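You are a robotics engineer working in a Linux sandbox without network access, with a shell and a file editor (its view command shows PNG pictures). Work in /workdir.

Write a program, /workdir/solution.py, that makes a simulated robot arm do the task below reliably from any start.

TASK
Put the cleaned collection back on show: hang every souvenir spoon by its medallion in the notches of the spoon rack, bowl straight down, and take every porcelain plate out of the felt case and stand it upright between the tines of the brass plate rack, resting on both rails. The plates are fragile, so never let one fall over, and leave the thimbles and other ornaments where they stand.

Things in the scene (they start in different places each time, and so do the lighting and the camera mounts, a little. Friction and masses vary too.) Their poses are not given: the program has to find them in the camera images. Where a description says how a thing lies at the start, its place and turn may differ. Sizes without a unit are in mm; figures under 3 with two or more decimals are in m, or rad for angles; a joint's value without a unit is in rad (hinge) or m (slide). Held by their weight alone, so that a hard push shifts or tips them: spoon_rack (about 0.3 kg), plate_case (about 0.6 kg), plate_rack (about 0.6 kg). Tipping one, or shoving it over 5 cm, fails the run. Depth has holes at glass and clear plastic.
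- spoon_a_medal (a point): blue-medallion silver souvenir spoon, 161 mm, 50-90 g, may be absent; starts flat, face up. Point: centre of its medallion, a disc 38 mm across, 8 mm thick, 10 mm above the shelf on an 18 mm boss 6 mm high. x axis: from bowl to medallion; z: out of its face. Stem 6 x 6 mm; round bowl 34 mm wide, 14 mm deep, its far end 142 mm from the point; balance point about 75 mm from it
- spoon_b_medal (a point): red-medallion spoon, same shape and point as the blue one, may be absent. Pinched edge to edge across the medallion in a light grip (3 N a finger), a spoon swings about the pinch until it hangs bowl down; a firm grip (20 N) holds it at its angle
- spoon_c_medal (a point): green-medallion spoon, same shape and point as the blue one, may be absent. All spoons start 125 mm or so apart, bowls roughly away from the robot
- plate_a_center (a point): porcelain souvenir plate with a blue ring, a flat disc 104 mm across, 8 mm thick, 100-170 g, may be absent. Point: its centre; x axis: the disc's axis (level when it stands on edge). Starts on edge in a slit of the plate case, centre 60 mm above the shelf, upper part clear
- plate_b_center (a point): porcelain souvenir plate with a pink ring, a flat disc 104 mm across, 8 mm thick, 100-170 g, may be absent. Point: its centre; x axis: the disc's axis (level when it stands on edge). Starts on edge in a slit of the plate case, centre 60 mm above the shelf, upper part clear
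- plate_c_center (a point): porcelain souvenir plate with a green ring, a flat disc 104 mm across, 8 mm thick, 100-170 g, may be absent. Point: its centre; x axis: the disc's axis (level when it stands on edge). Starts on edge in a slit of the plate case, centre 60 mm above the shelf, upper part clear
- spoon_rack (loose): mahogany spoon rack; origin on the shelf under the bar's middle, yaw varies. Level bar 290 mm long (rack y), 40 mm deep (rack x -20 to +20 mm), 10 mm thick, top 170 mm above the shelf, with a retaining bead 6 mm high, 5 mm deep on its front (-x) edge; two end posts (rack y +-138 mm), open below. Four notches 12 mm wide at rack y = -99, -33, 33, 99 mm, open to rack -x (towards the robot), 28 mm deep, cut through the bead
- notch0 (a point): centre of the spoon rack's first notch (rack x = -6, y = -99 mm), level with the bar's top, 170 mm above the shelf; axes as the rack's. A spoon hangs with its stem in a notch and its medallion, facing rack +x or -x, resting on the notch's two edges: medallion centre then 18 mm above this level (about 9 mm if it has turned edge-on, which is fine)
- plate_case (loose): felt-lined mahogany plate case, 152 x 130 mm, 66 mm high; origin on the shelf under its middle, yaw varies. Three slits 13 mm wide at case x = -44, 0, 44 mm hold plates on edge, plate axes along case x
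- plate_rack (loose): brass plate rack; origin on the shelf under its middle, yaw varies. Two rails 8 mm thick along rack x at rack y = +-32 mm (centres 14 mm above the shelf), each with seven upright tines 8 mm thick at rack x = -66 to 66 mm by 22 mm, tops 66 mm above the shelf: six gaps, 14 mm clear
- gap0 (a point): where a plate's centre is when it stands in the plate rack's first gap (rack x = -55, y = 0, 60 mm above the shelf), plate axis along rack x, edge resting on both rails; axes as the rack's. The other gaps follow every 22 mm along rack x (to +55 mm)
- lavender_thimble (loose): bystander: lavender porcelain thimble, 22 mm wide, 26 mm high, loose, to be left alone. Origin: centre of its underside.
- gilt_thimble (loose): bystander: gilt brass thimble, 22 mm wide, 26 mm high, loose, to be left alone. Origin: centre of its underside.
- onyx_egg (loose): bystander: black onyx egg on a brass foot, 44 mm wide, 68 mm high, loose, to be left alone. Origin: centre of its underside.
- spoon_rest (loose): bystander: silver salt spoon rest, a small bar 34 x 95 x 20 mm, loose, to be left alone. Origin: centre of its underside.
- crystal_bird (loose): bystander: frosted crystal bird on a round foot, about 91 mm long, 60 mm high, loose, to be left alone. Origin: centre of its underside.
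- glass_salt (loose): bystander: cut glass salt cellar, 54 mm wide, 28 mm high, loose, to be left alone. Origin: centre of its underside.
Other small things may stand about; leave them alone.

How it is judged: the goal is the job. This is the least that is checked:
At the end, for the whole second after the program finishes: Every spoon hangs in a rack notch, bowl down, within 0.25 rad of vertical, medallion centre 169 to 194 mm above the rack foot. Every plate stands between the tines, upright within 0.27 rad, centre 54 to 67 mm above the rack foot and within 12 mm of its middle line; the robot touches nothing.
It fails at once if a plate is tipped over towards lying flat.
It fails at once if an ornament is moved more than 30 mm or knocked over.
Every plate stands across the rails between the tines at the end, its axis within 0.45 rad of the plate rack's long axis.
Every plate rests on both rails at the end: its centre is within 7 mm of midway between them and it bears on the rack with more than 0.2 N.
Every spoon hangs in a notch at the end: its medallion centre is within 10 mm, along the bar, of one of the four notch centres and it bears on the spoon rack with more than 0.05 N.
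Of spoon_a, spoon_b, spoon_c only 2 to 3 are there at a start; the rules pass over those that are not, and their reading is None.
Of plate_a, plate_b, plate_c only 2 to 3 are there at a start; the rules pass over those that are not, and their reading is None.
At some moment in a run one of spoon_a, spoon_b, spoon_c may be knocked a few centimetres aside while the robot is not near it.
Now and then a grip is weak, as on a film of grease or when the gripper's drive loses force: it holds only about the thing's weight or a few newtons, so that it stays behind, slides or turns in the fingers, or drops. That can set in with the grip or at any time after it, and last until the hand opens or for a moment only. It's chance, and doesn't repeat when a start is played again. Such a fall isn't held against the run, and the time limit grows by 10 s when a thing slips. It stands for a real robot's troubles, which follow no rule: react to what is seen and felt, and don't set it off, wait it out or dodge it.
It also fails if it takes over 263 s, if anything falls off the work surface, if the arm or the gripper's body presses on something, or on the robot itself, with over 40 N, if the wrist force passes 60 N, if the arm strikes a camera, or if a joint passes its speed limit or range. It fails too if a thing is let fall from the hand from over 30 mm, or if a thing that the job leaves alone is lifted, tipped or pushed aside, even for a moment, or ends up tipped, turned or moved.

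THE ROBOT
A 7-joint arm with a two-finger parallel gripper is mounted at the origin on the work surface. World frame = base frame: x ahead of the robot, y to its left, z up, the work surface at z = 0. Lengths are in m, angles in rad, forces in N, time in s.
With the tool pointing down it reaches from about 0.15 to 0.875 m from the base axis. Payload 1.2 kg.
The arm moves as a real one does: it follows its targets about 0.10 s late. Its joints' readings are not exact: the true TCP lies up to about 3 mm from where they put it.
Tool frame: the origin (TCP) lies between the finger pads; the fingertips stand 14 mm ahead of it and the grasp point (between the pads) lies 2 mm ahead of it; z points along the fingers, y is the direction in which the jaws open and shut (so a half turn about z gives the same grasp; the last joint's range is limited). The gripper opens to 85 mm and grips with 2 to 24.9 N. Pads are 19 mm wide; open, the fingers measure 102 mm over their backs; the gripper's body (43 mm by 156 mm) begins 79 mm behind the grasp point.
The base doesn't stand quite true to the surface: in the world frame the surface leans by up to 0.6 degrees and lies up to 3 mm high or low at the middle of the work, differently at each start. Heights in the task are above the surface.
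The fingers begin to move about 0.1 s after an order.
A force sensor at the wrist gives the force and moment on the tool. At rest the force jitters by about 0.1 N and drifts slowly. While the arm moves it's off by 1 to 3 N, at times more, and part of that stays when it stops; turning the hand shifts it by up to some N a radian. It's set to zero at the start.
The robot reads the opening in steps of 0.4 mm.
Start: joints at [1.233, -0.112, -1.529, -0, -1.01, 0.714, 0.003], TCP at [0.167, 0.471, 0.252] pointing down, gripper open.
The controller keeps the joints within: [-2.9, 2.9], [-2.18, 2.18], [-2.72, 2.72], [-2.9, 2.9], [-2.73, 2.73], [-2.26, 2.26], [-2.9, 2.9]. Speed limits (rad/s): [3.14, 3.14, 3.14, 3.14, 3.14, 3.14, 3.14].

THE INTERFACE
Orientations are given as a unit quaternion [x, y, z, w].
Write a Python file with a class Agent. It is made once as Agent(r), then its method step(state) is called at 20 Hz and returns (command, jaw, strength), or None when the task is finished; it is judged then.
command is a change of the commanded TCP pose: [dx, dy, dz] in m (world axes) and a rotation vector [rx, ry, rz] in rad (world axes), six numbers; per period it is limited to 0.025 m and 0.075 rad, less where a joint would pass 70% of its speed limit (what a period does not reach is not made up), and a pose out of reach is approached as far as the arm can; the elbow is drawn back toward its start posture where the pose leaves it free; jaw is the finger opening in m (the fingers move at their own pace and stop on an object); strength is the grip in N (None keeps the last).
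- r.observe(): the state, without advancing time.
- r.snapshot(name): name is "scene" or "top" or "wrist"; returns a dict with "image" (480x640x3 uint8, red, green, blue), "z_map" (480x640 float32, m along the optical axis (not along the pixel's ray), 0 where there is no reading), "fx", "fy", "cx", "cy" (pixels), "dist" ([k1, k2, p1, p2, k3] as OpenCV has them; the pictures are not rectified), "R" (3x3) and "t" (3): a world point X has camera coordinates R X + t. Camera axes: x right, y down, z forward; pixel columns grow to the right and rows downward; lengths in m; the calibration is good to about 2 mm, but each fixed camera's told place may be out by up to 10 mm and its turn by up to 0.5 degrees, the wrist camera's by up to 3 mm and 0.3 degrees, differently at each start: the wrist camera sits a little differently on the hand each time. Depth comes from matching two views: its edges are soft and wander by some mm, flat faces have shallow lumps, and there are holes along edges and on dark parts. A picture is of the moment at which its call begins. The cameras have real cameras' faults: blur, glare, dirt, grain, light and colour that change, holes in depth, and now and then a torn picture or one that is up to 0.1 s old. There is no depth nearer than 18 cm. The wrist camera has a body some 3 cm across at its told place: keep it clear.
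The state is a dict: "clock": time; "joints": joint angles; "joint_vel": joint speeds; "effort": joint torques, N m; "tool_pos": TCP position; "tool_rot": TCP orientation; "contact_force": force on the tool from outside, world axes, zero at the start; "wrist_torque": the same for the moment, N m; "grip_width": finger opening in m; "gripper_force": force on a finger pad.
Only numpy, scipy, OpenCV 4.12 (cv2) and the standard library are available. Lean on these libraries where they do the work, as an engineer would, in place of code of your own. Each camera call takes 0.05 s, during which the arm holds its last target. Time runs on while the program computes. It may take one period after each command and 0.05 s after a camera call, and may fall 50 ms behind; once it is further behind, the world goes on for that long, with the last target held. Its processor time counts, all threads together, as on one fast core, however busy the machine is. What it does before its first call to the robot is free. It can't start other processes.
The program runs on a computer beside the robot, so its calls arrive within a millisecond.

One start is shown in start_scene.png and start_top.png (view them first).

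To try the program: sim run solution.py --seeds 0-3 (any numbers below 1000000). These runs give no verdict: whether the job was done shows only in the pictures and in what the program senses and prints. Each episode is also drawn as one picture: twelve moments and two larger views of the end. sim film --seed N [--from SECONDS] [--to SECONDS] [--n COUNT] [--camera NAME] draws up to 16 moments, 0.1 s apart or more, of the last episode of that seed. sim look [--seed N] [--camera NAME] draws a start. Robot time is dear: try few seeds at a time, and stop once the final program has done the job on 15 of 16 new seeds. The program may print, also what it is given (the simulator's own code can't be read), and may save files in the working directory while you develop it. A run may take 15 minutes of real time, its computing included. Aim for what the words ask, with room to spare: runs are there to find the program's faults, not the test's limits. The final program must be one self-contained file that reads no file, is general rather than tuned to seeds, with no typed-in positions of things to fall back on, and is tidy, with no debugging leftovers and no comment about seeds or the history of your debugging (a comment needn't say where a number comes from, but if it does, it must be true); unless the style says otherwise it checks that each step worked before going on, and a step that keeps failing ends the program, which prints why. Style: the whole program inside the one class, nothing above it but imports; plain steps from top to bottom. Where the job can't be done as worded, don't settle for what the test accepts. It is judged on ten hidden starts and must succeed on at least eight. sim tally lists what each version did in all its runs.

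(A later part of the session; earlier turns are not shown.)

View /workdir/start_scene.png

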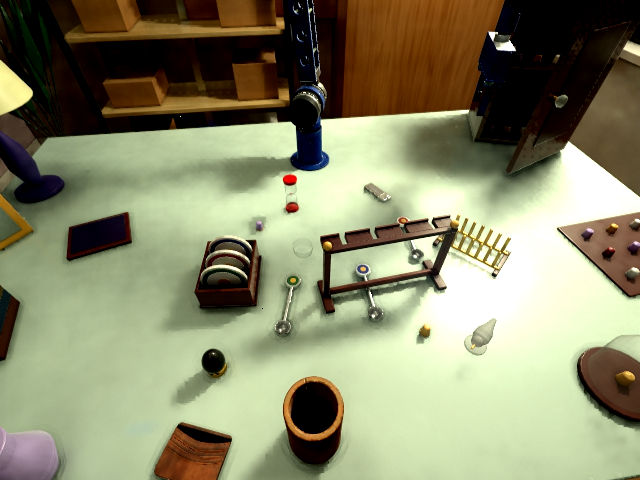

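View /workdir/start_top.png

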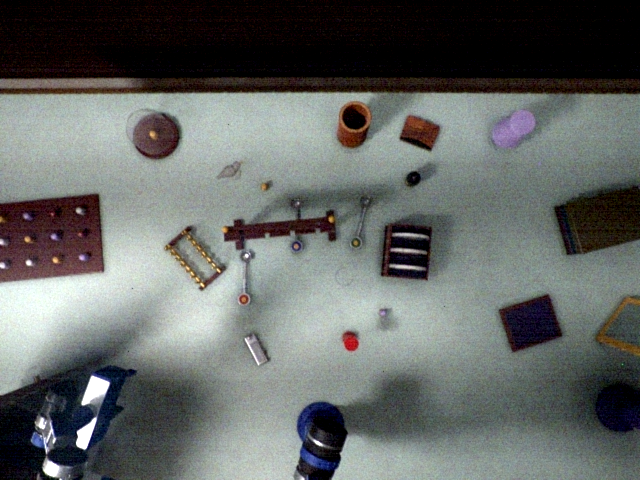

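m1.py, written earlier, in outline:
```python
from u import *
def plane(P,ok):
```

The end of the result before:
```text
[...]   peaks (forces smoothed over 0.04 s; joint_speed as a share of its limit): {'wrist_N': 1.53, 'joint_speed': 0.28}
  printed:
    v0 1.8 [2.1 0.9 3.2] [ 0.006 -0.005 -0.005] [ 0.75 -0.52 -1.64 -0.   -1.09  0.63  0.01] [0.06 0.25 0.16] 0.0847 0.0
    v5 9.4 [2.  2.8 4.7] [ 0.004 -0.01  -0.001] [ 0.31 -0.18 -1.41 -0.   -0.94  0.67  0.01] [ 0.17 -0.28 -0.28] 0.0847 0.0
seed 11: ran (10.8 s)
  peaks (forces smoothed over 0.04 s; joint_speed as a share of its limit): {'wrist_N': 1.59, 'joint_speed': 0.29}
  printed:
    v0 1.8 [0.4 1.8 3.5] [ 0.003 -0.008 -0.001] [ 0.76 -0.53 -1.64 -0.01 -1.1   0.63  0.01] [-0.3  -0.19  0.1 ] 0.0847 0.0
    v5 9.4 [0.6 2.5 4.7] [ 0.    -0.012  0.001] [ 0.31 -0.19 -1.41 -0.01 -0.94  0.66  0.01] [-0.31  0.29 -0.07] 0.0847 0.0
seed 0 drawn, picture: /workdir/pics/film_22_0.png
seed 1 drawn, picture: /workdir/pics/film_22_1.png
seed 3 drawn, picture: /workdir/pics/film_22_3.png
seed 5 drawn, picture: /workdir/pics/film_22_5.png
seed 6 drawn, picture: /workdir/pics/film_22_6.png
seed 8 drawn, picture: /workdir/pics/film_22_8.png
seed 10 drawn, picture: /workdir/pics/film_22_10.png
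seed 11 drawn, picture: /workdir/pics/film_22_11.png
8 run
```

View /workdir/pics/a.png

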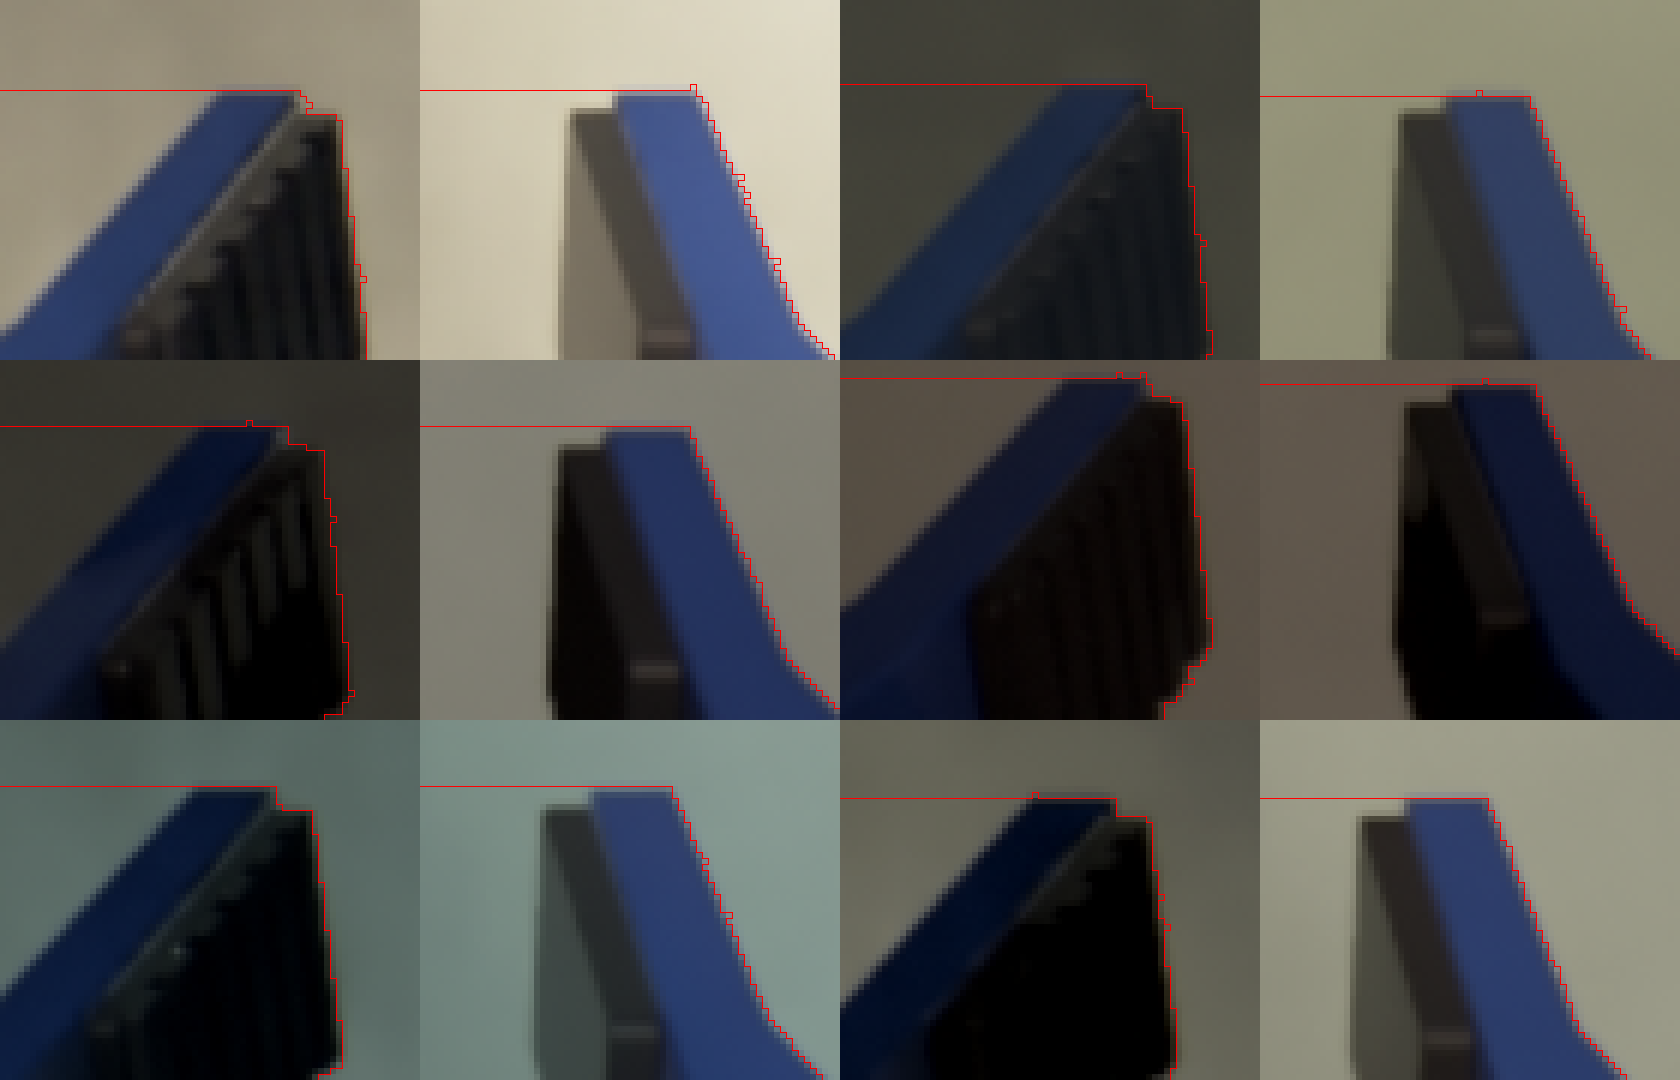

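```bash
cd /workdir; cat > m2.py <<'E'
from m1 import *
ims=[]
for k in (0,1,5,11):
    d=load(f'sw{k}');A=[]
    for n in range(6):
        s=d[f'v{n}'][0]
        P,ok=cloud(s); c,_=plane(P,ok)
        z=s['z_map']; ker=np.ones((3,3),np.uint8)
        ok&=cv2.dilate(z,ker)-cv2.erode(np.where(z>0,z,9).astype(np.float32),ker)<0.015
        P[...,2]-=P[...,:2]@c[:2]+c[2]; A.append(P[ok])
    X=np.vstack(A); i=((0.9-X[:,0])/0.002).astype(int); j=((0.6-X[:,1])/0.002).astype(int); m=(i>=0)&(i<400)&(j>=0)&(j<600)
    H=np.full((400,600),-1.); np.maximum.at(H,(i[m],j[m]),X[m,2])
    m&=X[:,2]<0.025; idx=i[m]*600+j[m]; N=np.bincount(idx,minlength=240000).reshape(400,600); L=np.bincount(idx,X[m,2],240000).reshape(400,600)/np.maximum(N,1)
    a=cv2.applyColorMap((np.clip((H+.01)/0.2,0,1)*255).astype(np.uint8),cv2.COLORMAP_TURBO); a[H<-.5]=255
    b=cv2.applyColorMap((np.clip((L+.002)/0.022,0,1)*255).astype(np.uint8),cv2.COLORMAP_TURBO); b[N==0]=255
    ims.append(np.hstack([a,b]))
cv2.imwrite('pics/a.png',cv2.resize(np.vstack(ims),None,fx=1.25,fy=1.25))
E
python3 m2.py
```

View /workdir/pics/a.png

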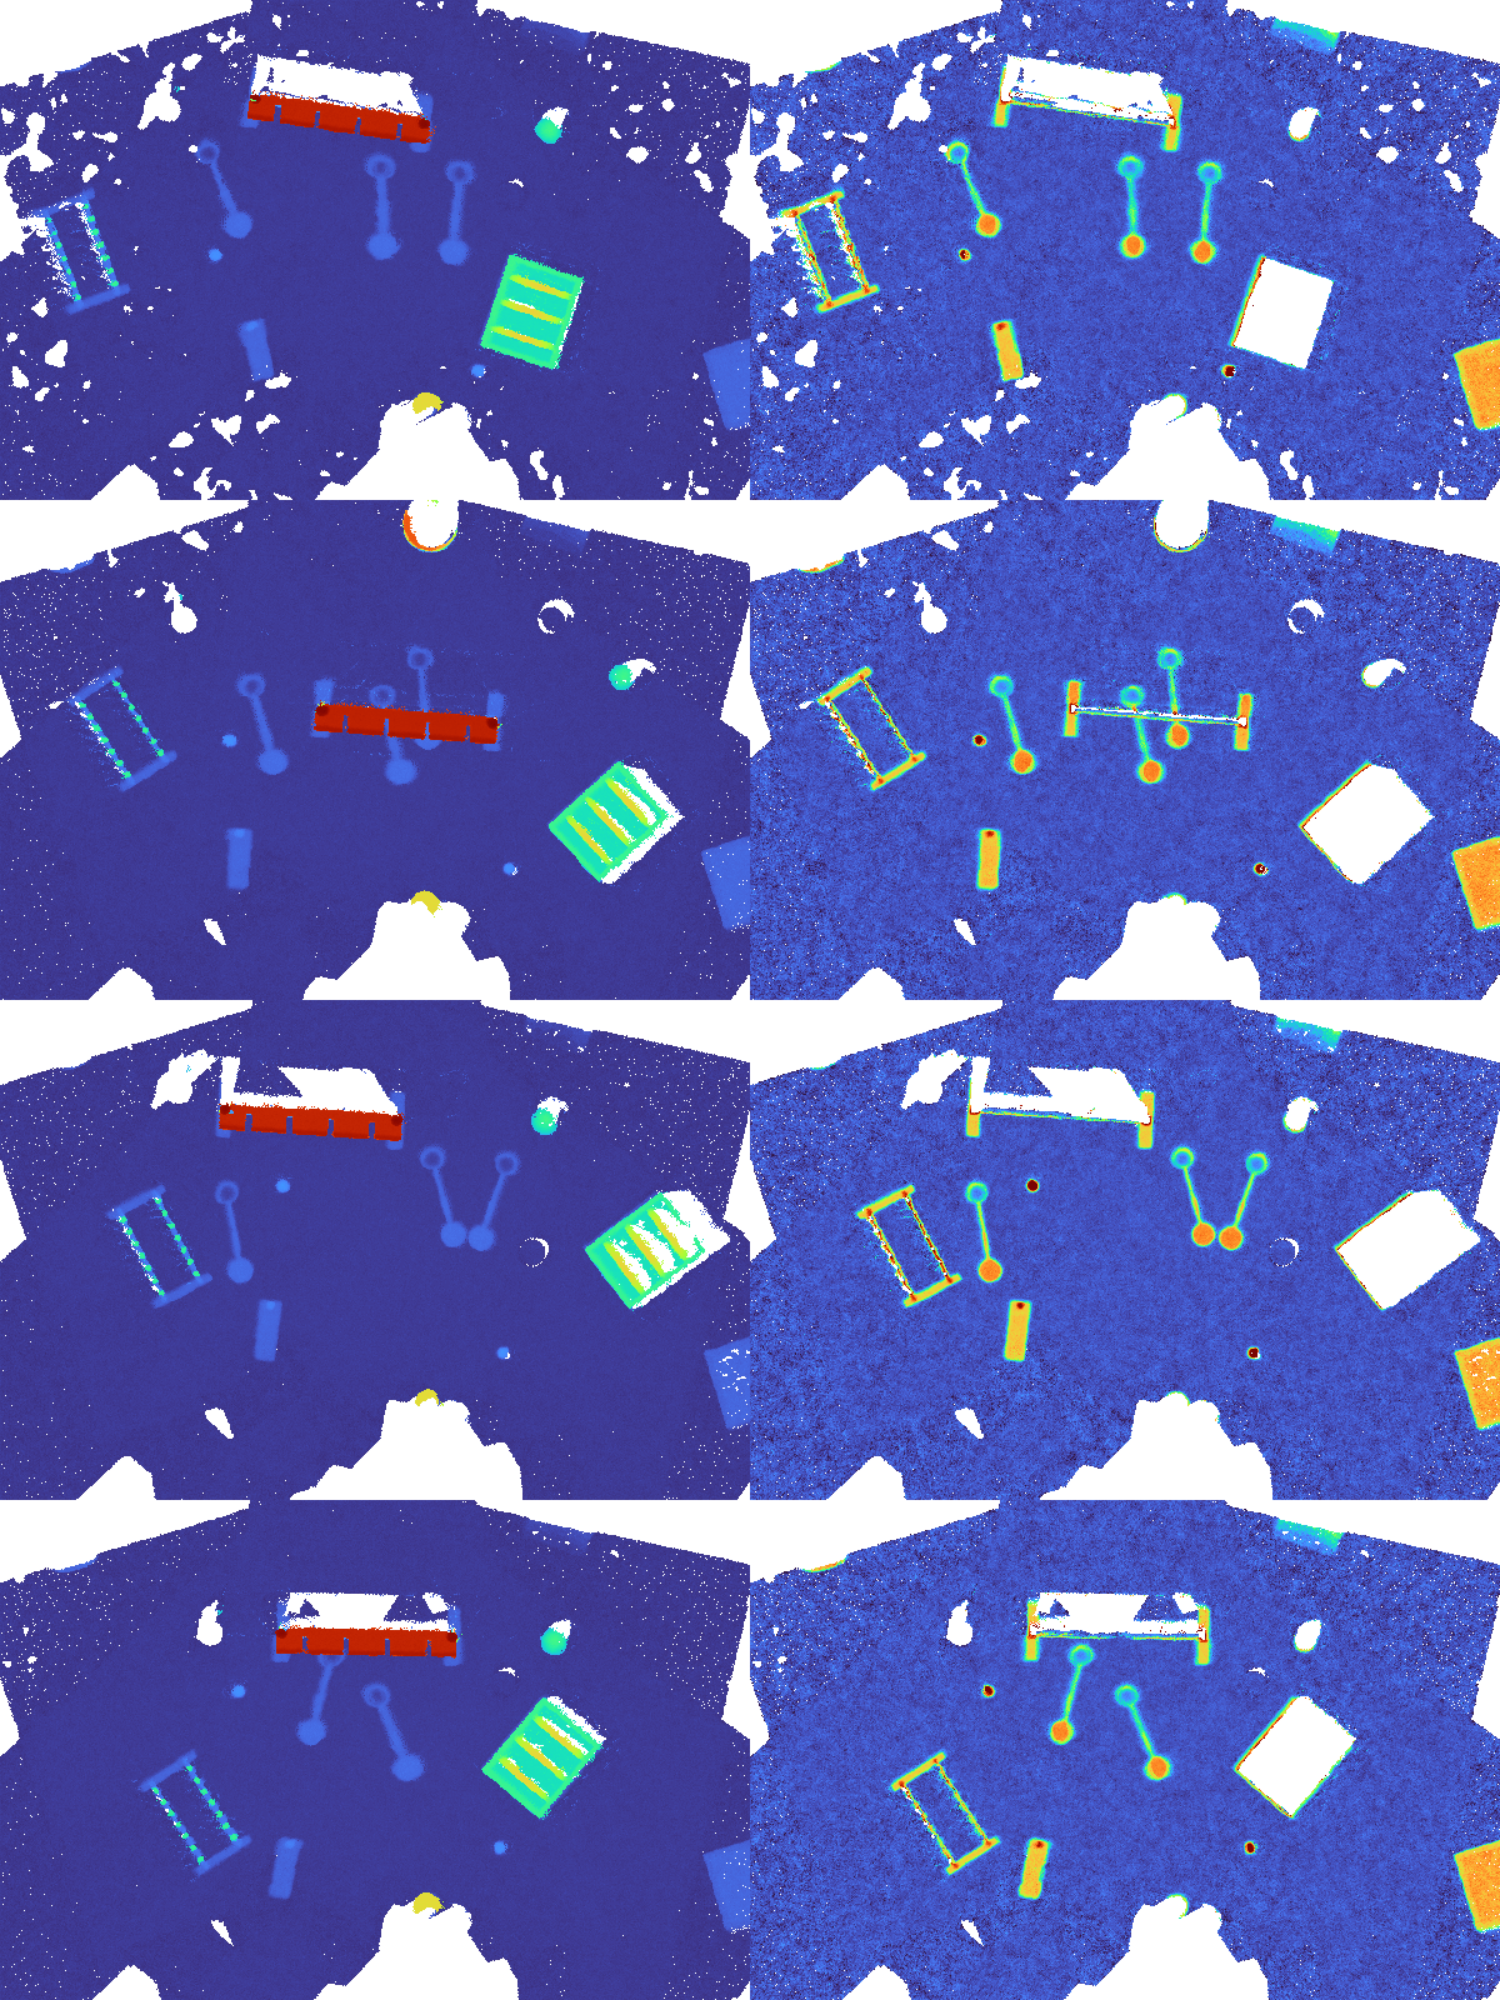

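```bash
cd /workdir; cat > solution.py <<'E'
import cv2
import numpy as np
from scipy import ndimage
from scipy.optimize import least_squares
from scipy.spatial.transform import Rotation


class Agent:
    """Stands the plates in the plate rack, then hangs the spoons in the spoon rack.

    The job is one generator, run(), which yields a TCP step per period.
    A "pose" of a thing on the shelf is (x, y, yaw). A spoon's pose is its medallion's
    centre and the direction to its bowl. Points are (x, y, height above the shelf).
    """

    OPEN = 0.085
    TRAVEL = 0.25                       # TCP height at which the empty hand clears everything
    NOTCHES = (-0.099, -0.033, 0.033, 0.099)
    SLITS = (-0.044, 0.0, 0.044)
    GAPS = (-0.055, -0.033, -0.011, 0.011, 0.033, 0.055)
    BAR_TOP = 0.170
    PLATE_CENTRE = 0.060

    # JOB

    # ------------------------------------------------------------------ moving

    @staticmethod
    def hand(yaw, lean=0.0):
        """Fingers down, camera on the side `yaw` points to; `lean` swings the fingers that way."""
        return Rotation.from_euler("ZY", [yaw, np.pi - lean])

    def move(self, pos, rot=None, speed=0.3, stop=None):
        """Move smoothly along a straight line. Returns True if stop() ended it early."""
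        start, start_rot = self.pos, self.rot
        way = np.asarray(pos) - start
        turn = np.zeros(3) if rot is None else (rot * start_rot.inv()).as_rotvec()
        length, angle = np.linalg.norm(way), np.linalg.norm(turn)
        duration = max(1.5 * length / speed, np.sqrt(5 * length), 1.3 * angle, np.sqrt(1.5 * angle), 0.1)
        phase = 0.0
        while phase < 1:
            if stop and stop():
                return True
            pace = np.clip(2.0 - np.abs(self.state["joint_vel"]).max() / 1.2, 0.3, 1.0)
            phase = min(1.0, phase + pace * 0.05 / duration)
            share = phase * phase * (3 - 2 * phase)
            pos, rot = start + share * way, Rotation.from_rotvec(share * turn) * start_rot
            delta = np.r_[pos - self.pos, (rot * self.rot.inv()).as_rotvec()]
            self.pos, self.rot = pos, rot
            yield delta
        return False

    def wait(self, seconds):
        for _ in range(round(seconds / 0.05)):
            yield np.zeros(6)

    def arrive(self, pos, rot, speed=0.3):
        """Move through free space, come to rest and make up whatever the arm fell short by."""
        for _ in range(4):
            yield from self.move(pos, rot, speed)
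            yield from self.wait(0.35)
            self.pos, self.rot = self.tool()
            if np.linalg.norm(self.pos - pos) < 0.001 and (self.rot * rot.inv()).magnitude() < 0.01:
                return
        if np.linalg.norm(self.pos - pos) > 0.005:
            raise RuntimeError(f"the arm does not reach {np.round(pos, 3)}")

    def travel(self, pos, yaw, lean=0.0, height=TRAVEL, speed=0.35):
        """Go up to `height`, across and down to `pos`, turning within the last joint's range."""
        if self.pos[2] < height - 0.005:
            yield from self.move([*self.pos[:2], height], speed=speed)
        over = np.array([*pos[:2], max(pos[2], height)])
        side = self.rot.apply([0, 1, 0])
        now = self.nearest(np.arctan2(-side[0], side[1]), self.bearing(self.pos))
        yaw = self.nearest(yaw, self.bearing(pos))
        if abs(yaw - now) > 2.8:
            yield from self.move((self.pos + over) / 2, self.hand((yaw + now) / 2), speed)
        if over[2] > pos[2] + 0.005:
            yield from self.arrive(over, self.hand(yaw, lean), speed)
        yield from self.arrive(np.asarray(pos), self.hand(yaw, lean), speed)

    def grip(self, width, strength):
        """Order the fingers, wait until they have stopped and return the opening."""
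        self.jaw, self.strength = width, strength
        yield from self.wait(0.25)
        for _ in range(20):
            before = self.state["grip_width"]
            yield from self.wait(0.15)
            if abs(self.state["grip_width"] - before) < 0.0005:
                break
        return self.state["grip_width"]

    def tool(self):
        return np.array(self.state["tool_pos"]), Rotation.from_quat(self.state["tool_rot"])

    # ------------------------------------------------------------------ seeing

    def calibrate(self, shots):
        """Find how the wrist camera really sits, from the open fingers' outline in the depth maps."""
        shot, state = shots[-1], self.r.observe()
        to_tool = Rotation.from_quat(state["tool_rot"]).as_matrix().T
        told = to_tool @ (-np.transpose(shot["R"]) @ shot["t"] - state["tool_pos"])
        pixels = np.mgrid[:480, :640][::-1].reshape(2, -1).T
        self.rays = self.unproject(shot, pixels).reshape(480, 640, 3).astype(np.float32)
        blind = np.mean([s["z_map"] == 0 for s in shots], axis=0) > 0.9
        self.fingers = ndimage.binary_opening(blind, np.ones((3, 3)))

        half = state["grip_width"] / 2
        pad, back = np.array([-0.0105, half, 0.014]), np.array([-0.0105, -half - 0.0085, 0.014])
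        edges = []                      # (a point of a finger's edge, its direction, its pixels)
        for corner, along in ((pad, [1, 0, 0]), (back, [0, 0, 1])):
            u, v = self.project(shot, (corner @ to_tool + state["tool_pos"])[None])[0].astype(int)
            top = v + 25 - int(np.median(np.argmin(self.fingers[v + 24::-1, u - 60:u - 35], axis=0)))
            rows = np.arange(top + 8, top + 32)
            ends = u - 35.5 + np.argmin(self.fingers[rows, u - 35:], axis=1)
            edges.append((corner, [0, 1, 0], [u - 20, top - 0.5]))
            edges.append((corner, along, [ends.mean(), rows.mean()]))
        rays = self.unproject(shot, [edge[2] for edge in edges]) @ shot["R"] @ to_tool.T
        normals = np.cross(rays, [edge[1] for edge in edges])
        misses = np.sum(normals * ([edge[0] for edge in edges] - told), axis=1)
        self.camera_shift = np.linalg.lstsq(normals, misses, rcond=None)[0]
        self.camera = told + self.camera_shift
        if np.abs(self.camera_shift).max() > 0.008:
            raise RuntimeError("the wrist camera does not see the fingers where they should be")

    @staticmethod
    def lens(shot):
        matrix = np.array([[shot["fx"], 0, shot["cx"]], [0, shot["fy"], shot["cy"]], [0, 0, 1]])
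        return matrix, np.asarray(shot["dist"], float)

    def unproject(self, shot, pixels):
        flat = cv2.undistortPoints(np.array(pixels, float).reshape(-1, 1, 2), *self.lens(shot))
        return np.c_[flat.reshape(-1, 2), np.ones(len(flat))]

    def project(self, shot, points):
        turn = cv2.Rodrigues(np.asarray(shot["R"]))[0]
        return cv2.projectPoints(points, turn, np.asarray(shot["t"]), *self.lens(shot))[0].reshape(-1, 2)

    def view(self, shot, rot):
        """Turn a wrist picture into points above the shelf, and note the shelf's plane."""
        depth = shot["z_map"]
        eye = -np.transpose(shot["R"]) @ shot["t"] + rot.apply(self.camera_shift)
        rays = self.rays @ np.float32(shot["R"])
        cloud = rays * depth[..., None] + np.float32(eye)
        window = np.ones((3, 3), np.uint8)
        spread = cv2.dilate(depth, window) - cv2.erode(np.where(depth > 0, depth, np.float32(9)), window)
        good = (depth > 0) & (spread < 0.015)
        shelf = cloud[::4, ::4][good[::4, ::4]]
        plane = np.zeros(3)
        for band in (0.015, 0.006, 0.003, 0.002):
            near = shelf[np.abs(shelf[:, 2] - shelf[:, :2] @ plane[:2] - plane[2]) < band]
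            plane = np.linalg.lstsq(np.c_[near[:, :2], np.ones(len(near))], near[:, 2], rcond=None)[0]
        self.plane = plane
        cloud[..., 2] -= cloud[..., :2] @ plane[:2] + plane[2]
        return {"points": cloud[good], "cloud": cloud, "good": good, "rays": rays, "eye": eye}

    def look(self):
        return self.view(self.r.snapshot("wrist"), self.rot)

    def look_from(self, xy, height, yaw, lean=0.0):
        """Put the camera over `xy` with the TCP at `height`, and take a view."""
        offset = self.hand(yaw, lean).apply(self.camera)
        yield from self.travel([*(xy[:2] - offset[:2]), height], yaw, lean)
        return self.look()

    def above(self, xy, height):
        """The world point at `height` over the shelf as last seen."""
        return np.array([*xy[:2], self.plane @ [*xy[:2], 1] + height])

    @staticmethod
    def chart(points, values, corner, shape, cell):
        """Mean of `values` on a grid; also which cells have a reading."""
        index = np.floor((points[:, :2] - corner) / cell + 0.5).astype(int)
        inside = np.all((index >= 0) & (index < shape), axis=1)
        flat = np.ravel_multi_index(index[inside].T, shape)
        count = np.bincount(flat, minlength=shape[0] * shape[1])
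        total = np.bincount(flat, values[inside], shape[0] * shape[1])
        return np.float32(total / np.maximum(count, 1)).reshape(shape), (count > 0).reshape(shape)

    def search(self, chart, corner, cell, model, reach, yaws, count=1):
        """Slide and turn `model` over a chart. Returns the best (score, pose)s; 1 is a perfect match."""
        n = int(reach / cell)
        grid = np.moveaxis(np.mgrid[-n:n + 1, -n:n + 1], 0, -1) * cell
        chart = np.pad(chart, n)
        scores = []
        for yaw in yaws:
            template = np.float32(model(self.local(grid, (0, 0, yaw))))
            surround = cv2.dilate(np.float32(template > 0.2), np.ones((5, 5), np.uint8))
            gain = (2 * cv2.matchTemplate(chart, template, cv2.TM_CCORR)
                    - cv2.matchTemplate(chart ** 2, surround, cv2.TM_CCORR))
            scores.append(gain / np.sum(template ** 2))
        best, which = np.max(scores, axis=0), np.argmax(scores, axis=0)
        found = []
        for _ in range(count):
            i, j = np.unravel_index(np.argmax(best), best.shape)
            found.append((float(best[i, j]), np.r_[corner + cell * np.array([i, j]), yaws[which[i, j]]]))
            cv2.circle(best, (int(j), int(i)), int(0.025 / cell), -1.0, -1)
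        return found

    def refine(self, pose, xy, values, model, reach):
        """Adjust a pose until model(xy) matches `values`; `reach` bounds the thing in its own axes."""
        near = np.all(np.abs(self.local(xy, pose)) < reach, axis=1)
        every = max(1, near.sum() // 12000)
        xy, values = xy[near][::every], values[near][::every]
        if len(xy) < 200:
            raise RuntimeError(f"the camera has no depth around {np.round(pose[:2], 3)}")
        for soft in (0.003, 0.001):
            pose = least_squares(lambda p: model(self.local(xy, p), soft) - values, pose,
                                 x_scale=[0.001, 0.001, 0.01], max_nfev=12, ftol=1e-4).x
        return pose

    def fit_outline(self, view, pose, model, top, lowest, reach):
        """Refine the pose of a thing with a flat top, from which pixels lie on it and which pass it by."""
        cloud, rays, eye = view["cloud"][~self.fingers], view["rays"][~self.fingers], view["eye"]
        on = view["good"][~self.fingers] & (cloud[:, 2] > lowest)
        passing = eye[:2] + rays[:, :2] * (self.above(pose, top)[2] - eye[2]) / rays[:, 2:]
        return self.refine(pose, np.where(on[:, None], cloud[:, :2], passing), on * 1.0, model, reach)

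    def fit_spoon_rack(self, view):
        self.spoon_rack = self.fit_outline(view, self.spoon_rack, self.bar_model, 0.168, 0.155, (0.035, 0.16))

    def fit_case(self, view):
        self.case = self.fit_outline(view, self.case, self.case_model, 0.066, 0.04, (0.09, 0.08))

    def fit_plate_rack(self, view):
        """Refine the plate rack's pose from the tops of its tines."""
        points = view["points"]
        tops = points[np.abs(points[:, 2] - 0.063) < 0.007]
        for band in (0.011, 0.007):
            near = tops[np.linalg.norm(self.from_tine(self.local(tops, self.plate_rack)), axis=1) < band]
            if len(near) < 100:
                raise RuntimeError("the plate rack's tines are not where they were")
            self.plate_rack = least_squares(lambda p: self.from_tine(self.local(near, p)).ravel(),
                                            self.plate_rack, x_scale=[0.001, 0.001, 0.01]).x

    def find_spoons(self, points, corner, shape):
        """The spoons lying in a region, as (x, y, yaw, height of the medallion's centre)."""
        low = points[points[:, 2] < 0.024]
        relief = np.clip(low[:, 2] / 0.014, 0, 1.3)
        chart, _ = self.chart(low, relief, corner, shape, 0.003)
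        spoons = []
        yaws = np.radians(np.arange(0, 180, 5))
        for score, middle in self.search(chart, corner, 0.003, self.dumbbell_model, 0.096, yaws, 6):
            if score < 0.35:
                break
            near = np.all(np.abs(self.local(low, middle)) < (0.095, 0.028), axis=1)
            every = max(1, near.sum() // 3000)
            xy, values = low[near][::every, :2], relief[near][::every]
            fits = []
            for end in (0, 1):
                start = np.r_[self.world([(2 * end - 1) * 0.0625, 0], middle), middle[2] + end * np.pi]
                for model, height in ((self.face_up_model, 0.010), (self.face_down_model, 0.004)):
                    pose = self.refine(start, xy, values, model, 0.2)
                    expected = model(self.local(xy, pose))
                    close = model(self.local(xy, pose), 0.004) > 0.05
                    misfit = np.sum((expected - values)[close] ** 2) / np.sum(expected ** 2)
                    fits.append((misfit, np.r_[pose, height]))
            misfit, spoon = min(fits, key=lambda fit: fit[0])
            self.note("spoon", round(score, 2), spoon, np.array([f[0] for f in fits]))
            if misfit < 0.25 and all(np.linalg.norm(spoon[:2] - s[:2]) > 0.025 for s in spoons):
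                spoons.append(spoon)
        return spoons

    # ------------------------------------------------------------------ shapes, seen from above

    @staticmethod
    def patch(xy, centre, half, radius, soft):
        """1 inside a rectangle grown by `radius`, fading to 0 across its edge."""
        beyond = np.abs(xy - centre) - half
        a, b = beyond[..., 0], beyond[..., 1]
        distance = np.hypot(np.maximum(a, 0), np.maximum(b, 0)) + np.minimum(np.maximum(a, b), 0) - radius
        return 0.5 - 0.5 * np.tanh(distance / soft)

    def bar_model(self, xy, soft=0.002):
        notches = sum(self.patch(xy, (-0.02, y), (0.028, 0.006), 0, soft) for y in self.NOTCHES)
        return self.patch(xy, 0, (0.02, 0.145), 0, soft) * (1 - notches)

    def case_model(self, xy, soft=0.002):
        return self.patch(xy, 0, (0.076, 0.065), 0, soft)

    @staticmethod
    def from_tine(xy):
        tine_x = np.clip(np.round(xy[..., 0] / 0.022), -3, 3) * 0.022
        return xy - np.stack([tine_x, np.copysign(0.032, xy[..., 1])], axis=-1)

    def tines_model(self, xy, soft=0.002):
        return self.patch(self.from_tine(xy), 0, 0, 0.006, soft)

    def dumbbell_model(self, xy, soft=0.003):
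        """A spoon about its middle, either way round."""
        ends = self.patch(np.abs(xy), (0.0625, 0), 0, 0.018, soft)
        return np.maximum(0.7 * ends, 0.6 * self.patch(xy, 0, (0.06, 0.004), 0, soft))

    def face_up_model(self, xy, soft=0.001):
        """A spoon's relief, as a share of its 14 mm."""
        soft += 0.002
        bowl = 0.75 * self.patch(xy, (0.125, 0), 0, 0.0175, soft) - 0.5 * self.patch(xy, (0.125, 0), 0, 0.01, 0.004)
        stem = 0.75 * self.patch(xy, (0.06, 0), (0.05, 0.004), 0, soft)
        return np.maximum(np.maximum(bowl, stem), self.patch(xy, 0, 0, 0.019, soft))

    def face_down_model(self, xy, soft=0.001):
        soft += 0.002
        medallion = 0.57 * self.patch(xy, 0, 0, 0.019, soft) + 0.43 * self.patch(xy, 0, 0, 0.009, soft)
        stem = 0.45 * self.patch(xy, (0.06, 0), (0.05, 0.004), 0, soft)
        return np.maximum(np.maximum(medallion, stem), self.patch(xy, (0.125, 0), 0, 0.015, soft + 0.002))

    # ------------------------------------------------------------------ plane geometry

    @staticmethod
    def local(points, pose):
        """The x and y of `points` in a pose's axes."""
        c, s = np.cos(pose[2]), np.sin(pose[2])
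        return (np.asarray(points)[..., :2] - pose[:2]) @ np.array([[c, -s], [s, c]])

    @staticmethod
    def world(xy, pose):
        c, s = np.cos(pose[2]), np.sin(pose[2])
        return np.asarray(xy)[..., :2] @ np.array([[c, s], [-s, c]]) + pose[:2]

    @staticmethod
    def bearing(xy):
        return np.arctan2(xy[1], xy[0])

    @staticmethod
    def nearest(angle, to, period=2 * np.pi):
        """The angle equal to `angle`, give or take whole periods, that is nearest `to`."""
        return to + (angle - to + period / 2) % period - period / 2
E
cp solution.py core.txt
cat > exp1.txt <<'E'
    def __init__(self, r):
        self.r = r
        self.jaw, self.strength = self.OPEN, 20.0
        self.job = self.run()
    def step(self, state):
        self.state = state
        try:
            return next(self.job), self.jaw, self.strength
        except StopIteration:
            return None
    def run(self):
        self.pos, self.rot = self.tool()
        shots=[]
        for radius, bearing in ((0.42, 0.75), (0.28, 0.25), (0.28, -0.3), (0.44, -0.6), (0.56, -0.2), (0.56, 0.3)):
            yield from self.arrive(np.array([radius*np.cos(bearing), radius*np.sin(bearing), 0.37]), self.hand(bearing, 0.3), 0.35)
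            shots.append((self.r.snapshot("wrist"), self.rot))
        self.calibrate([s for s,_ in shots]); self.note('shift',self.camera_shift*1e3)
        points=np.vstack([self.view(*s)["points"][::2] for s in shots])
        corner, shape = np.array([0.1,-0.7]), (200,350)
        out=[]
        for model,lo,hi,reach in ((self.bar_model,0.155,0.19,0.16),(self.case_model,0.04,0.12,0.115),(self.tines_model,0.04,0.075,0.095)):
            band=points[(points[:,2]>lo)&(points[:,2]<hi)]
            chart,_=self.chart(band,np.ones(len(band)),corner,shape,0.004)
            sc,pose=self.search(chart,corner,0.004,model,reach,np.radians(np.arange(-90,90,4)))[0]
            self.note(sc,pose); out.append(pose)
        self.spoon_rack,self.case,self.plate_rack=out
        spoons=self.find_spoons(points,corner,(267,467))
        for dy,h in ((-np.pi/2,0.16),(-np.pi/2,0.25),(0,0.25),(np.pi/2,0.25),(np.pi/2,0.16)):
            v=yield from self.look_from(self.plate_rack,h,self.plate_rack[2]+dy)
            self.fit_plate_rack(v); self.note('prack',dy,h,self.plate_rack*1e3,self.above(self.plate_rack,0)[2]*1e3,self.plane*1e3)
        for y in self.NOTCHES:
            v=yield from self.look_from(self.world([0.02,y-0.018],self.spoon_rack),0.245,self.spoon_rack[2])
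            self.fit_spoon_rack(v); self.note('srack',self.spoon_rack*1e3)
        for dy in (np.pi/2,-np.pi/2):
            v=yield from self.look_from(self.case,0.25,self.case[2]+dy)
            self.fit_case(v); self.note('case',self.case*1e3)
        for xy in ([0.31,0.06],):
            v=yield from self.look_from(np.array(xy)+[0.08,0],0.25,0)
            t=self.above(self.pos,0.014)
            yield from self.arrive(t+[0,0,0.06],self.rot); self.look(); self.note('near look',(self.above(self.pos,0.014)-t)*1e3)
            self.jaw=0.048
            yield from self.arrive(t+[0,0,0.006],self.rot)
            f0=self.state['contact_force'][2]; L=[]
            for i in range(40):
                yield np.array([0,0,-0.0004,0,0,0]); self.pos=self.pos-[0,0,0.0004]
                f=self.state['contact_force'][2]-f0
                L.append(((self.pos[2]-t[2])*1e3,(self.state['tool_pos'][2]-t[2])*1e3,f))
                if f>8: break
            print(np.round(L[-9:],1).T)
            yield from self.move(t+[0,0,0.05])
E
cat > dbg.txt <<'E'

import pickle as _pk, traceback as _tb
_Base = Agent
class _R:
    def __init__(s,r,a): s.r=r; s.a=a
    def observe(s): return s.r.observe()
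    def snapshot(s,n):
        d=s.r.snapshot(n); s.a._shots.append(dict(d,name=n,st=s.r.observe())); return d
class Agent(_Base):
    def __init__(self,r):
        self._shots=[]; self._log=[]; self._key=None; self._film=[]
        np.set_printoptions(precision=3,suppress=True,linewidth=170,legacy='1.25')
        _Base.__init__(self,_R(r,self))
    def note(self,*a): print(f"[{self.state['clock']:.1f}]",*[round(float(x),4) if isinstance(x,(float,np.floating)) else x for x in a])
    def _dump(self):
        _pk.dump(dict(shots=self._shots,log=self._log,vars={k:v for k,v in self.__dict__.items() if k not in('r','job','_shots','_log')}),open(f'/workdir/d/run_{self._key}.pkl','wb'))
    def step(self,st):
        if self._key is None:
            self._key=int(abs(st['joints'][0])*1e9)%100000; print('key',self._key)
        try: out=_Base.step(self,st)
        except Exception: print(_tb.format_exc()); out=None
        self._log.append((st,self.pos.copy(),self.jaw,self.strength))
        if out is None:
            self.r.snapshot('scene'); self._dump()
        return out
E
python3 -c "
c=open('core.txt').read().replace('    # JOB\n',open('exp1.txt').read())
open('exp1.py','w').write(c+open('dbg.txt').read())"
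sim run exp1.py --seeds 0,1,5,7
```

```text
seed 0: ran (57.98 s, 1.83 s of it while the program computed)
  peaks (forces smoothed over 0.04 s; joint_speed as a share of its limit): {'wrist_N': 10.89, 'joint_speed': 0.43}
  printed:
    key 70516
    [13.8] shift [-2.619  0.184  1.567]
    [13.8] 0.7449 [ 0.712  0.06  -0.175]
    [13.8] 0.9369 [ 0.404 -0.252 -0.314]
    [13.8] 0.3677 [0.5   0.468 0.384]
    [13.8] spoon 0.76 [ 0.501 -0.125  6.192  0.01 ] [0.579 0.585 0.241 0.618]
    [13.8] spoon 0.74 [0.543 0.22  0.404 0.01 ] [0.193 0.524 0.603 0.491]
    [13.8] spoon 0.7 [ 0.51  -0.013  0.039  0.01 ] [0.245 0.615 0.669 0.576]
    [13.8] spoon 0.58 [ 0.625 -0.134  1.499  0.01 ] [0.58  0.626 0.621 0.634]
    [13.8] spoon 0.52 [ 0.501 -0.125  1.152  0.01 ] [0.479 0.62  0.793 0.587]
    [13.8] spoon 0.48 [ 0.624 -0.136  0.517  0.004] [0.649 0.644 0.673 0.686]
    [19.1] prack -1.5708 0.16 [502.025 467.331 353.382] 3.0609 [-2.642  5.06   2.023]
    [22.0] prack -1.5708 0.25 [502.033 467.66  352.446] 2.5909 [-2.571  6.706  0.746]
    [24.9] prack 0 0.25 [501.832 468.943 353.776] 1.9592 [-7.402  4.477  3.574]
    [28.9] prack 1.5708 0.25 [500.301 469.141 352.856] 2.2592 [-7.474  0.868  5.591]
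    [32.3] prack 1.5708 0.16 [500.842 469.574 354.241] 2.7158 [-7.544  0.783  6.126]
    [36.6] srack [ 713.395   57.551 -142.275]
    [37.7] srack [ 713.225   57.641 -142.702]
    [39.0] srack [ 713.394   57.554 -143.205]
    [40.1] srack [ 713.557   57.492 -142.916]
    [44.9] case [ 401.09  -253.124 -323.206]
    [50.0] case [ 403.907 -247.424 -317.276]
    [54.3] near look [0.351 0.16  0.894]
    [[ 2.8  2.4  2.   1.6  1.2  0.8  0.4  0.  -0.4]
     [ 4.1  3.6  3.2  2.7  2.4  2.4  2.4  2.3  2.3]
     [ 0.2  0.3  0.1  0.   1.5  4.4  5.7  7.9  9.8]]
seed 1: ran (61.41 s, 1.71 s of it while the program computed)
  peaks (forces smoothed over 0.04 s; joint_speed as a share of its limit): {'wrist_N': 10.15, 'joint_speed': 0.43}
  printed:
    key 46760
    [16.9] shift [-2.27  -1.554  0.787]
    [16.9] 0.8043 [ 0.544 -0.052 -0.105]
    [16.9] 0.8883 [ 0.388 -0.376 -0.873]
    [16.9] 0.5359 [0.536 0.404 0.593]
    [16.9] spoon 0.74 [0.484 0.162 0.281 0.01 ] [0.253 0.627 0.61  0.607]
    [16.9] spoon 0.7 [ 0.468 -0.042  0.243  0.01 ] [0.243 0.607 0.667 0.578]
    [16.9] spoon 0.65 [ 0.524 -0.087  0.114  0.01 ] [0.29  0.669 0.661 0.639]
    [16.9] spoon 0.51 [0.546 0.086 1.092 0.01 ] [0.507 0.598 0.706 0.576]
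    [16.9] spoon 0.47 [ 0.522 -0.085  5.156  0.004] [0.619 0.559 0.593 0.549]
    [16.9] spoon 0.45 [ 0.647 -0.074  2.702  0.01 ] [0.76  0.795 0.806 0.795]
    [22.8] prack -1.5708 0.16 [539.467 403.238 570.479] -2.247 [-14.348  -1.747   6.198]
    [24.6] prack -1.5708 0.25 [539.23  403.211 569.065] -2.4784 [-14.421  -1.637   5.958]
    [27.0] prack 0 0.25 [537.747 405.004 571.741] -3.0468 [-14.847  -4.276   6.669]
    [29.5] prack 1.5708 0.25 [535.949 404.136 570.937] -2.5572 [-12.473  -3.813   5.668]
    [32.4] prack 1.5708 0.16 [536.402 404.359 570.864] -2.3289 [-12.437  -3.838   5.894]
    [37.8] srack [543.886 -52.746 -78.132]
    [40.4] srack [543.603 -52.746 -81.846]
    [43.0] srack [543.619 -52.875 -81.939]
    [45.0] srack [543.682 -52.917 -81.519]
    [48.2] case [ 383.667 -376.972 -830.006]
    [52.7] case [ 390.    -374.011 -827.306]
    [57.7] near look [ 0.355 -0.091  0.503]
    [[ 2.   1.6  1.2  0.8  0.4  0.  -0.4 -0.8 -1.2]
     [ 3.2  2.7  2.3  1.8  1.4  1.3  1.3  1.3  1.3]
     [-0.2 -0.2 -0.1 -0.  -0.1  3.5  5.3  7.   9.1]]
seed 5: ran (56.78 s, 1.82 s of it while the program computed)
  peaks (forces smoothed over 0.04 s; joint_speed as a share of its limit): {'wrist_N': 10.27, 'joint_speed': 0.42}
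  printed:
    key 14680
    [13.6] shift [ 0.932  0.046 -1.103]
    [13.6] 0.8229 [ 0.704  0.104 -0.035]
    [13.6] 0.7094 [ 0.496 -0.432 -0.942]
    [13.6] 0.5681 [0.504 0.344 0.454]
    [13.6] spoon 0.74 [ 0.519 -0.169  5.941  0.01 ] [0.591 0.544 0.186 0.548]
    [13.6] spoon 0.73 [ 0.524 -0.126  0.269  0.01 ] [0.185 0.544 0.574 0.533]
    [13.6] spoon 0.73 [0.467 0.216 0.164 0.01 ] [0.155 0.519 0.577 0.487]
    [13.6] spoon 0.57 [ 0.638 -0.216  1.507  0.01 ] [0.547 0.582 0.583 0.567]
    [13.6] spoon 0.48 [ 0.646 -0.092  3.988  0.004] [0.654 0.62  0.682 0.619]
    [13.6] spoon 0.47 [ 0.566 -0.115  5.362  0.004] [0.661 0.596 0.669 0.578]
    [18.7] prack -1.5708 0.16 [504.276 342.969 478.318] 1.8137 [-6.946  5.501  3.43 ]
    [20.0] prack -1.5708 0.25 [504.089 343.013 474.95 ] 1.802 [-6.933  5.503  3.409]
    [22.4] prack 0 0.25 [505.126 344.215 477.583] 1.2365 [-4.792  4.466  2.12 ]
    [24.9] prack 1.5708 0.25 [503.738 345.949 476.514] 1.7033 [-3.787  7.726  0.938]
    [26.5] prack 1.5708 0.16 [504.052 346.095 477.765] 1.6711 [-3.873  7.713  0.954]
    [31.7] srack [703.961 102.901 -64.128]
    [33.9] srack [704.123 102.728 -65.476]
    [36.1] srack [704.101 102.937 -67.112]
    [38.1] srack [704.044 103.1   -65.418]
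    [43.2] case [ 496.778 -433.932 -926.832]
    [47.8] case [ 501.052 -428.893 -921.807]
    [52.8] near look [ 0.376  0.165 -0.01 ]
    [[ 0.9  0.5  0.1 -0.3 -0.7 -1.1 -1.5 -1.9 -2.3]
     [ 1.9  1.4  1.   0.6  0.2  0.2  0.2  0.2  0.1]
     [ 0.2  0.   0.1  0.2  1.9  2.2  5.4  7.3  9.2]]
seed 7: ran (60.6 s, 2.0 s of it while the program computed)
  peaks (forces smoothed over 0.04 s; joint_speed as a share of its limit): {'wrist_N': 9.76, 'joint_speed': 0.43}
  printed:
    key 48890
    [14.0] shift [-1.164 -1.445  1.01 ]
    [14.0] 0.7942 [ 0.704  0.124 -0.035]
    [14.0] 0.9116 [ 0.396 -0.356 -0.663]
    [14.0] 0.5623 [0.48  0.392 0.454]
    [14.0] spoon 0.74 [0.507 0.059 0.016 0.01 ] [0.229 0.608 0.578 0.588]
    [14.0] spoon 0.73 [ 0.465 -0.16   0.267  0.01 ] [0.204 0.542 0.545 0.528]
    [14.0] spoon 0.46 [ 0.739 -0.004  2.598  0.01 ] [0.548 0.599 0.561 0.586]
    [14.0] spoon 0.41 [0.633 0.062 0.778 0.01 ] [0.638 0.768 0.762 0.752]
    [14.0] spoon 0.38 [ 0.693 -0.008  2.449  0.01 ] [0.631 0.72  0.784 0.694]
    [14.0] spoon 0.36 [0.418 0.282 5.778 0.01 ] [0.849 0.632 0.573 0.592]
    [18.9] prack -1.5708 0.16 [481.004 391.851 462.507] 4.1623 [-3.74   7.403  3.061]
    [21.0] prack -1.5708 0.25 [480.426 391.857 463.13 ] 4.2446 [-3.8    7.218  3.242]
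    [23.9] prack 0 0.25 [480.71  392.459 461.592] 3.6255 [-2.499  1.617  4.192]
    [27.8] prack 1.5708 0.25 [480.217 393.452 463.844] 4.014 [2.937 3.997 1.031]
    [31.2] prack 1.5708 0.16 [480.211 393.839 461.693] 3.9301 [3.109 3.989 0.866]
    [36.4] srack [705.537 125.736  -8.888]
    [38.6] srack [705.547 125.732  -9.616]
    [40.8] srack [705.719 126.028 -10.796]
    [42.7] srack [706.052 126.071 -11.86 ]
    [46.7] case [ 395.389 -359.005 -664.624]
    [51.8] case [ 399.302 -352.458 -661.314]
    [56.6] near look [ 0.791  0.227 -0.177]
    [[ 0.5  0.1 -0.3 -0.7 -1.1 -1.5 -1.9 -2.3 -2.7]
     [ 1.4  1.   0.6  0.2 -0.1 -0.2 -0.2 -0.2 -0.2]
     [ 0.2  0.  -0.3 -0.1  2.7  3.6  4.8  6.7  8.7]]
seed 0 drawn, picture: /workdir/pics/film_26_0.png
seed 1 drawn, picture: /workdir/pics/film_26_1.png
seed 5 drawn, picture: /workdir/pics/film_26_5.png
seed 7 drawn, picture: /workdir/pics/film_26_7.png
4 run
```

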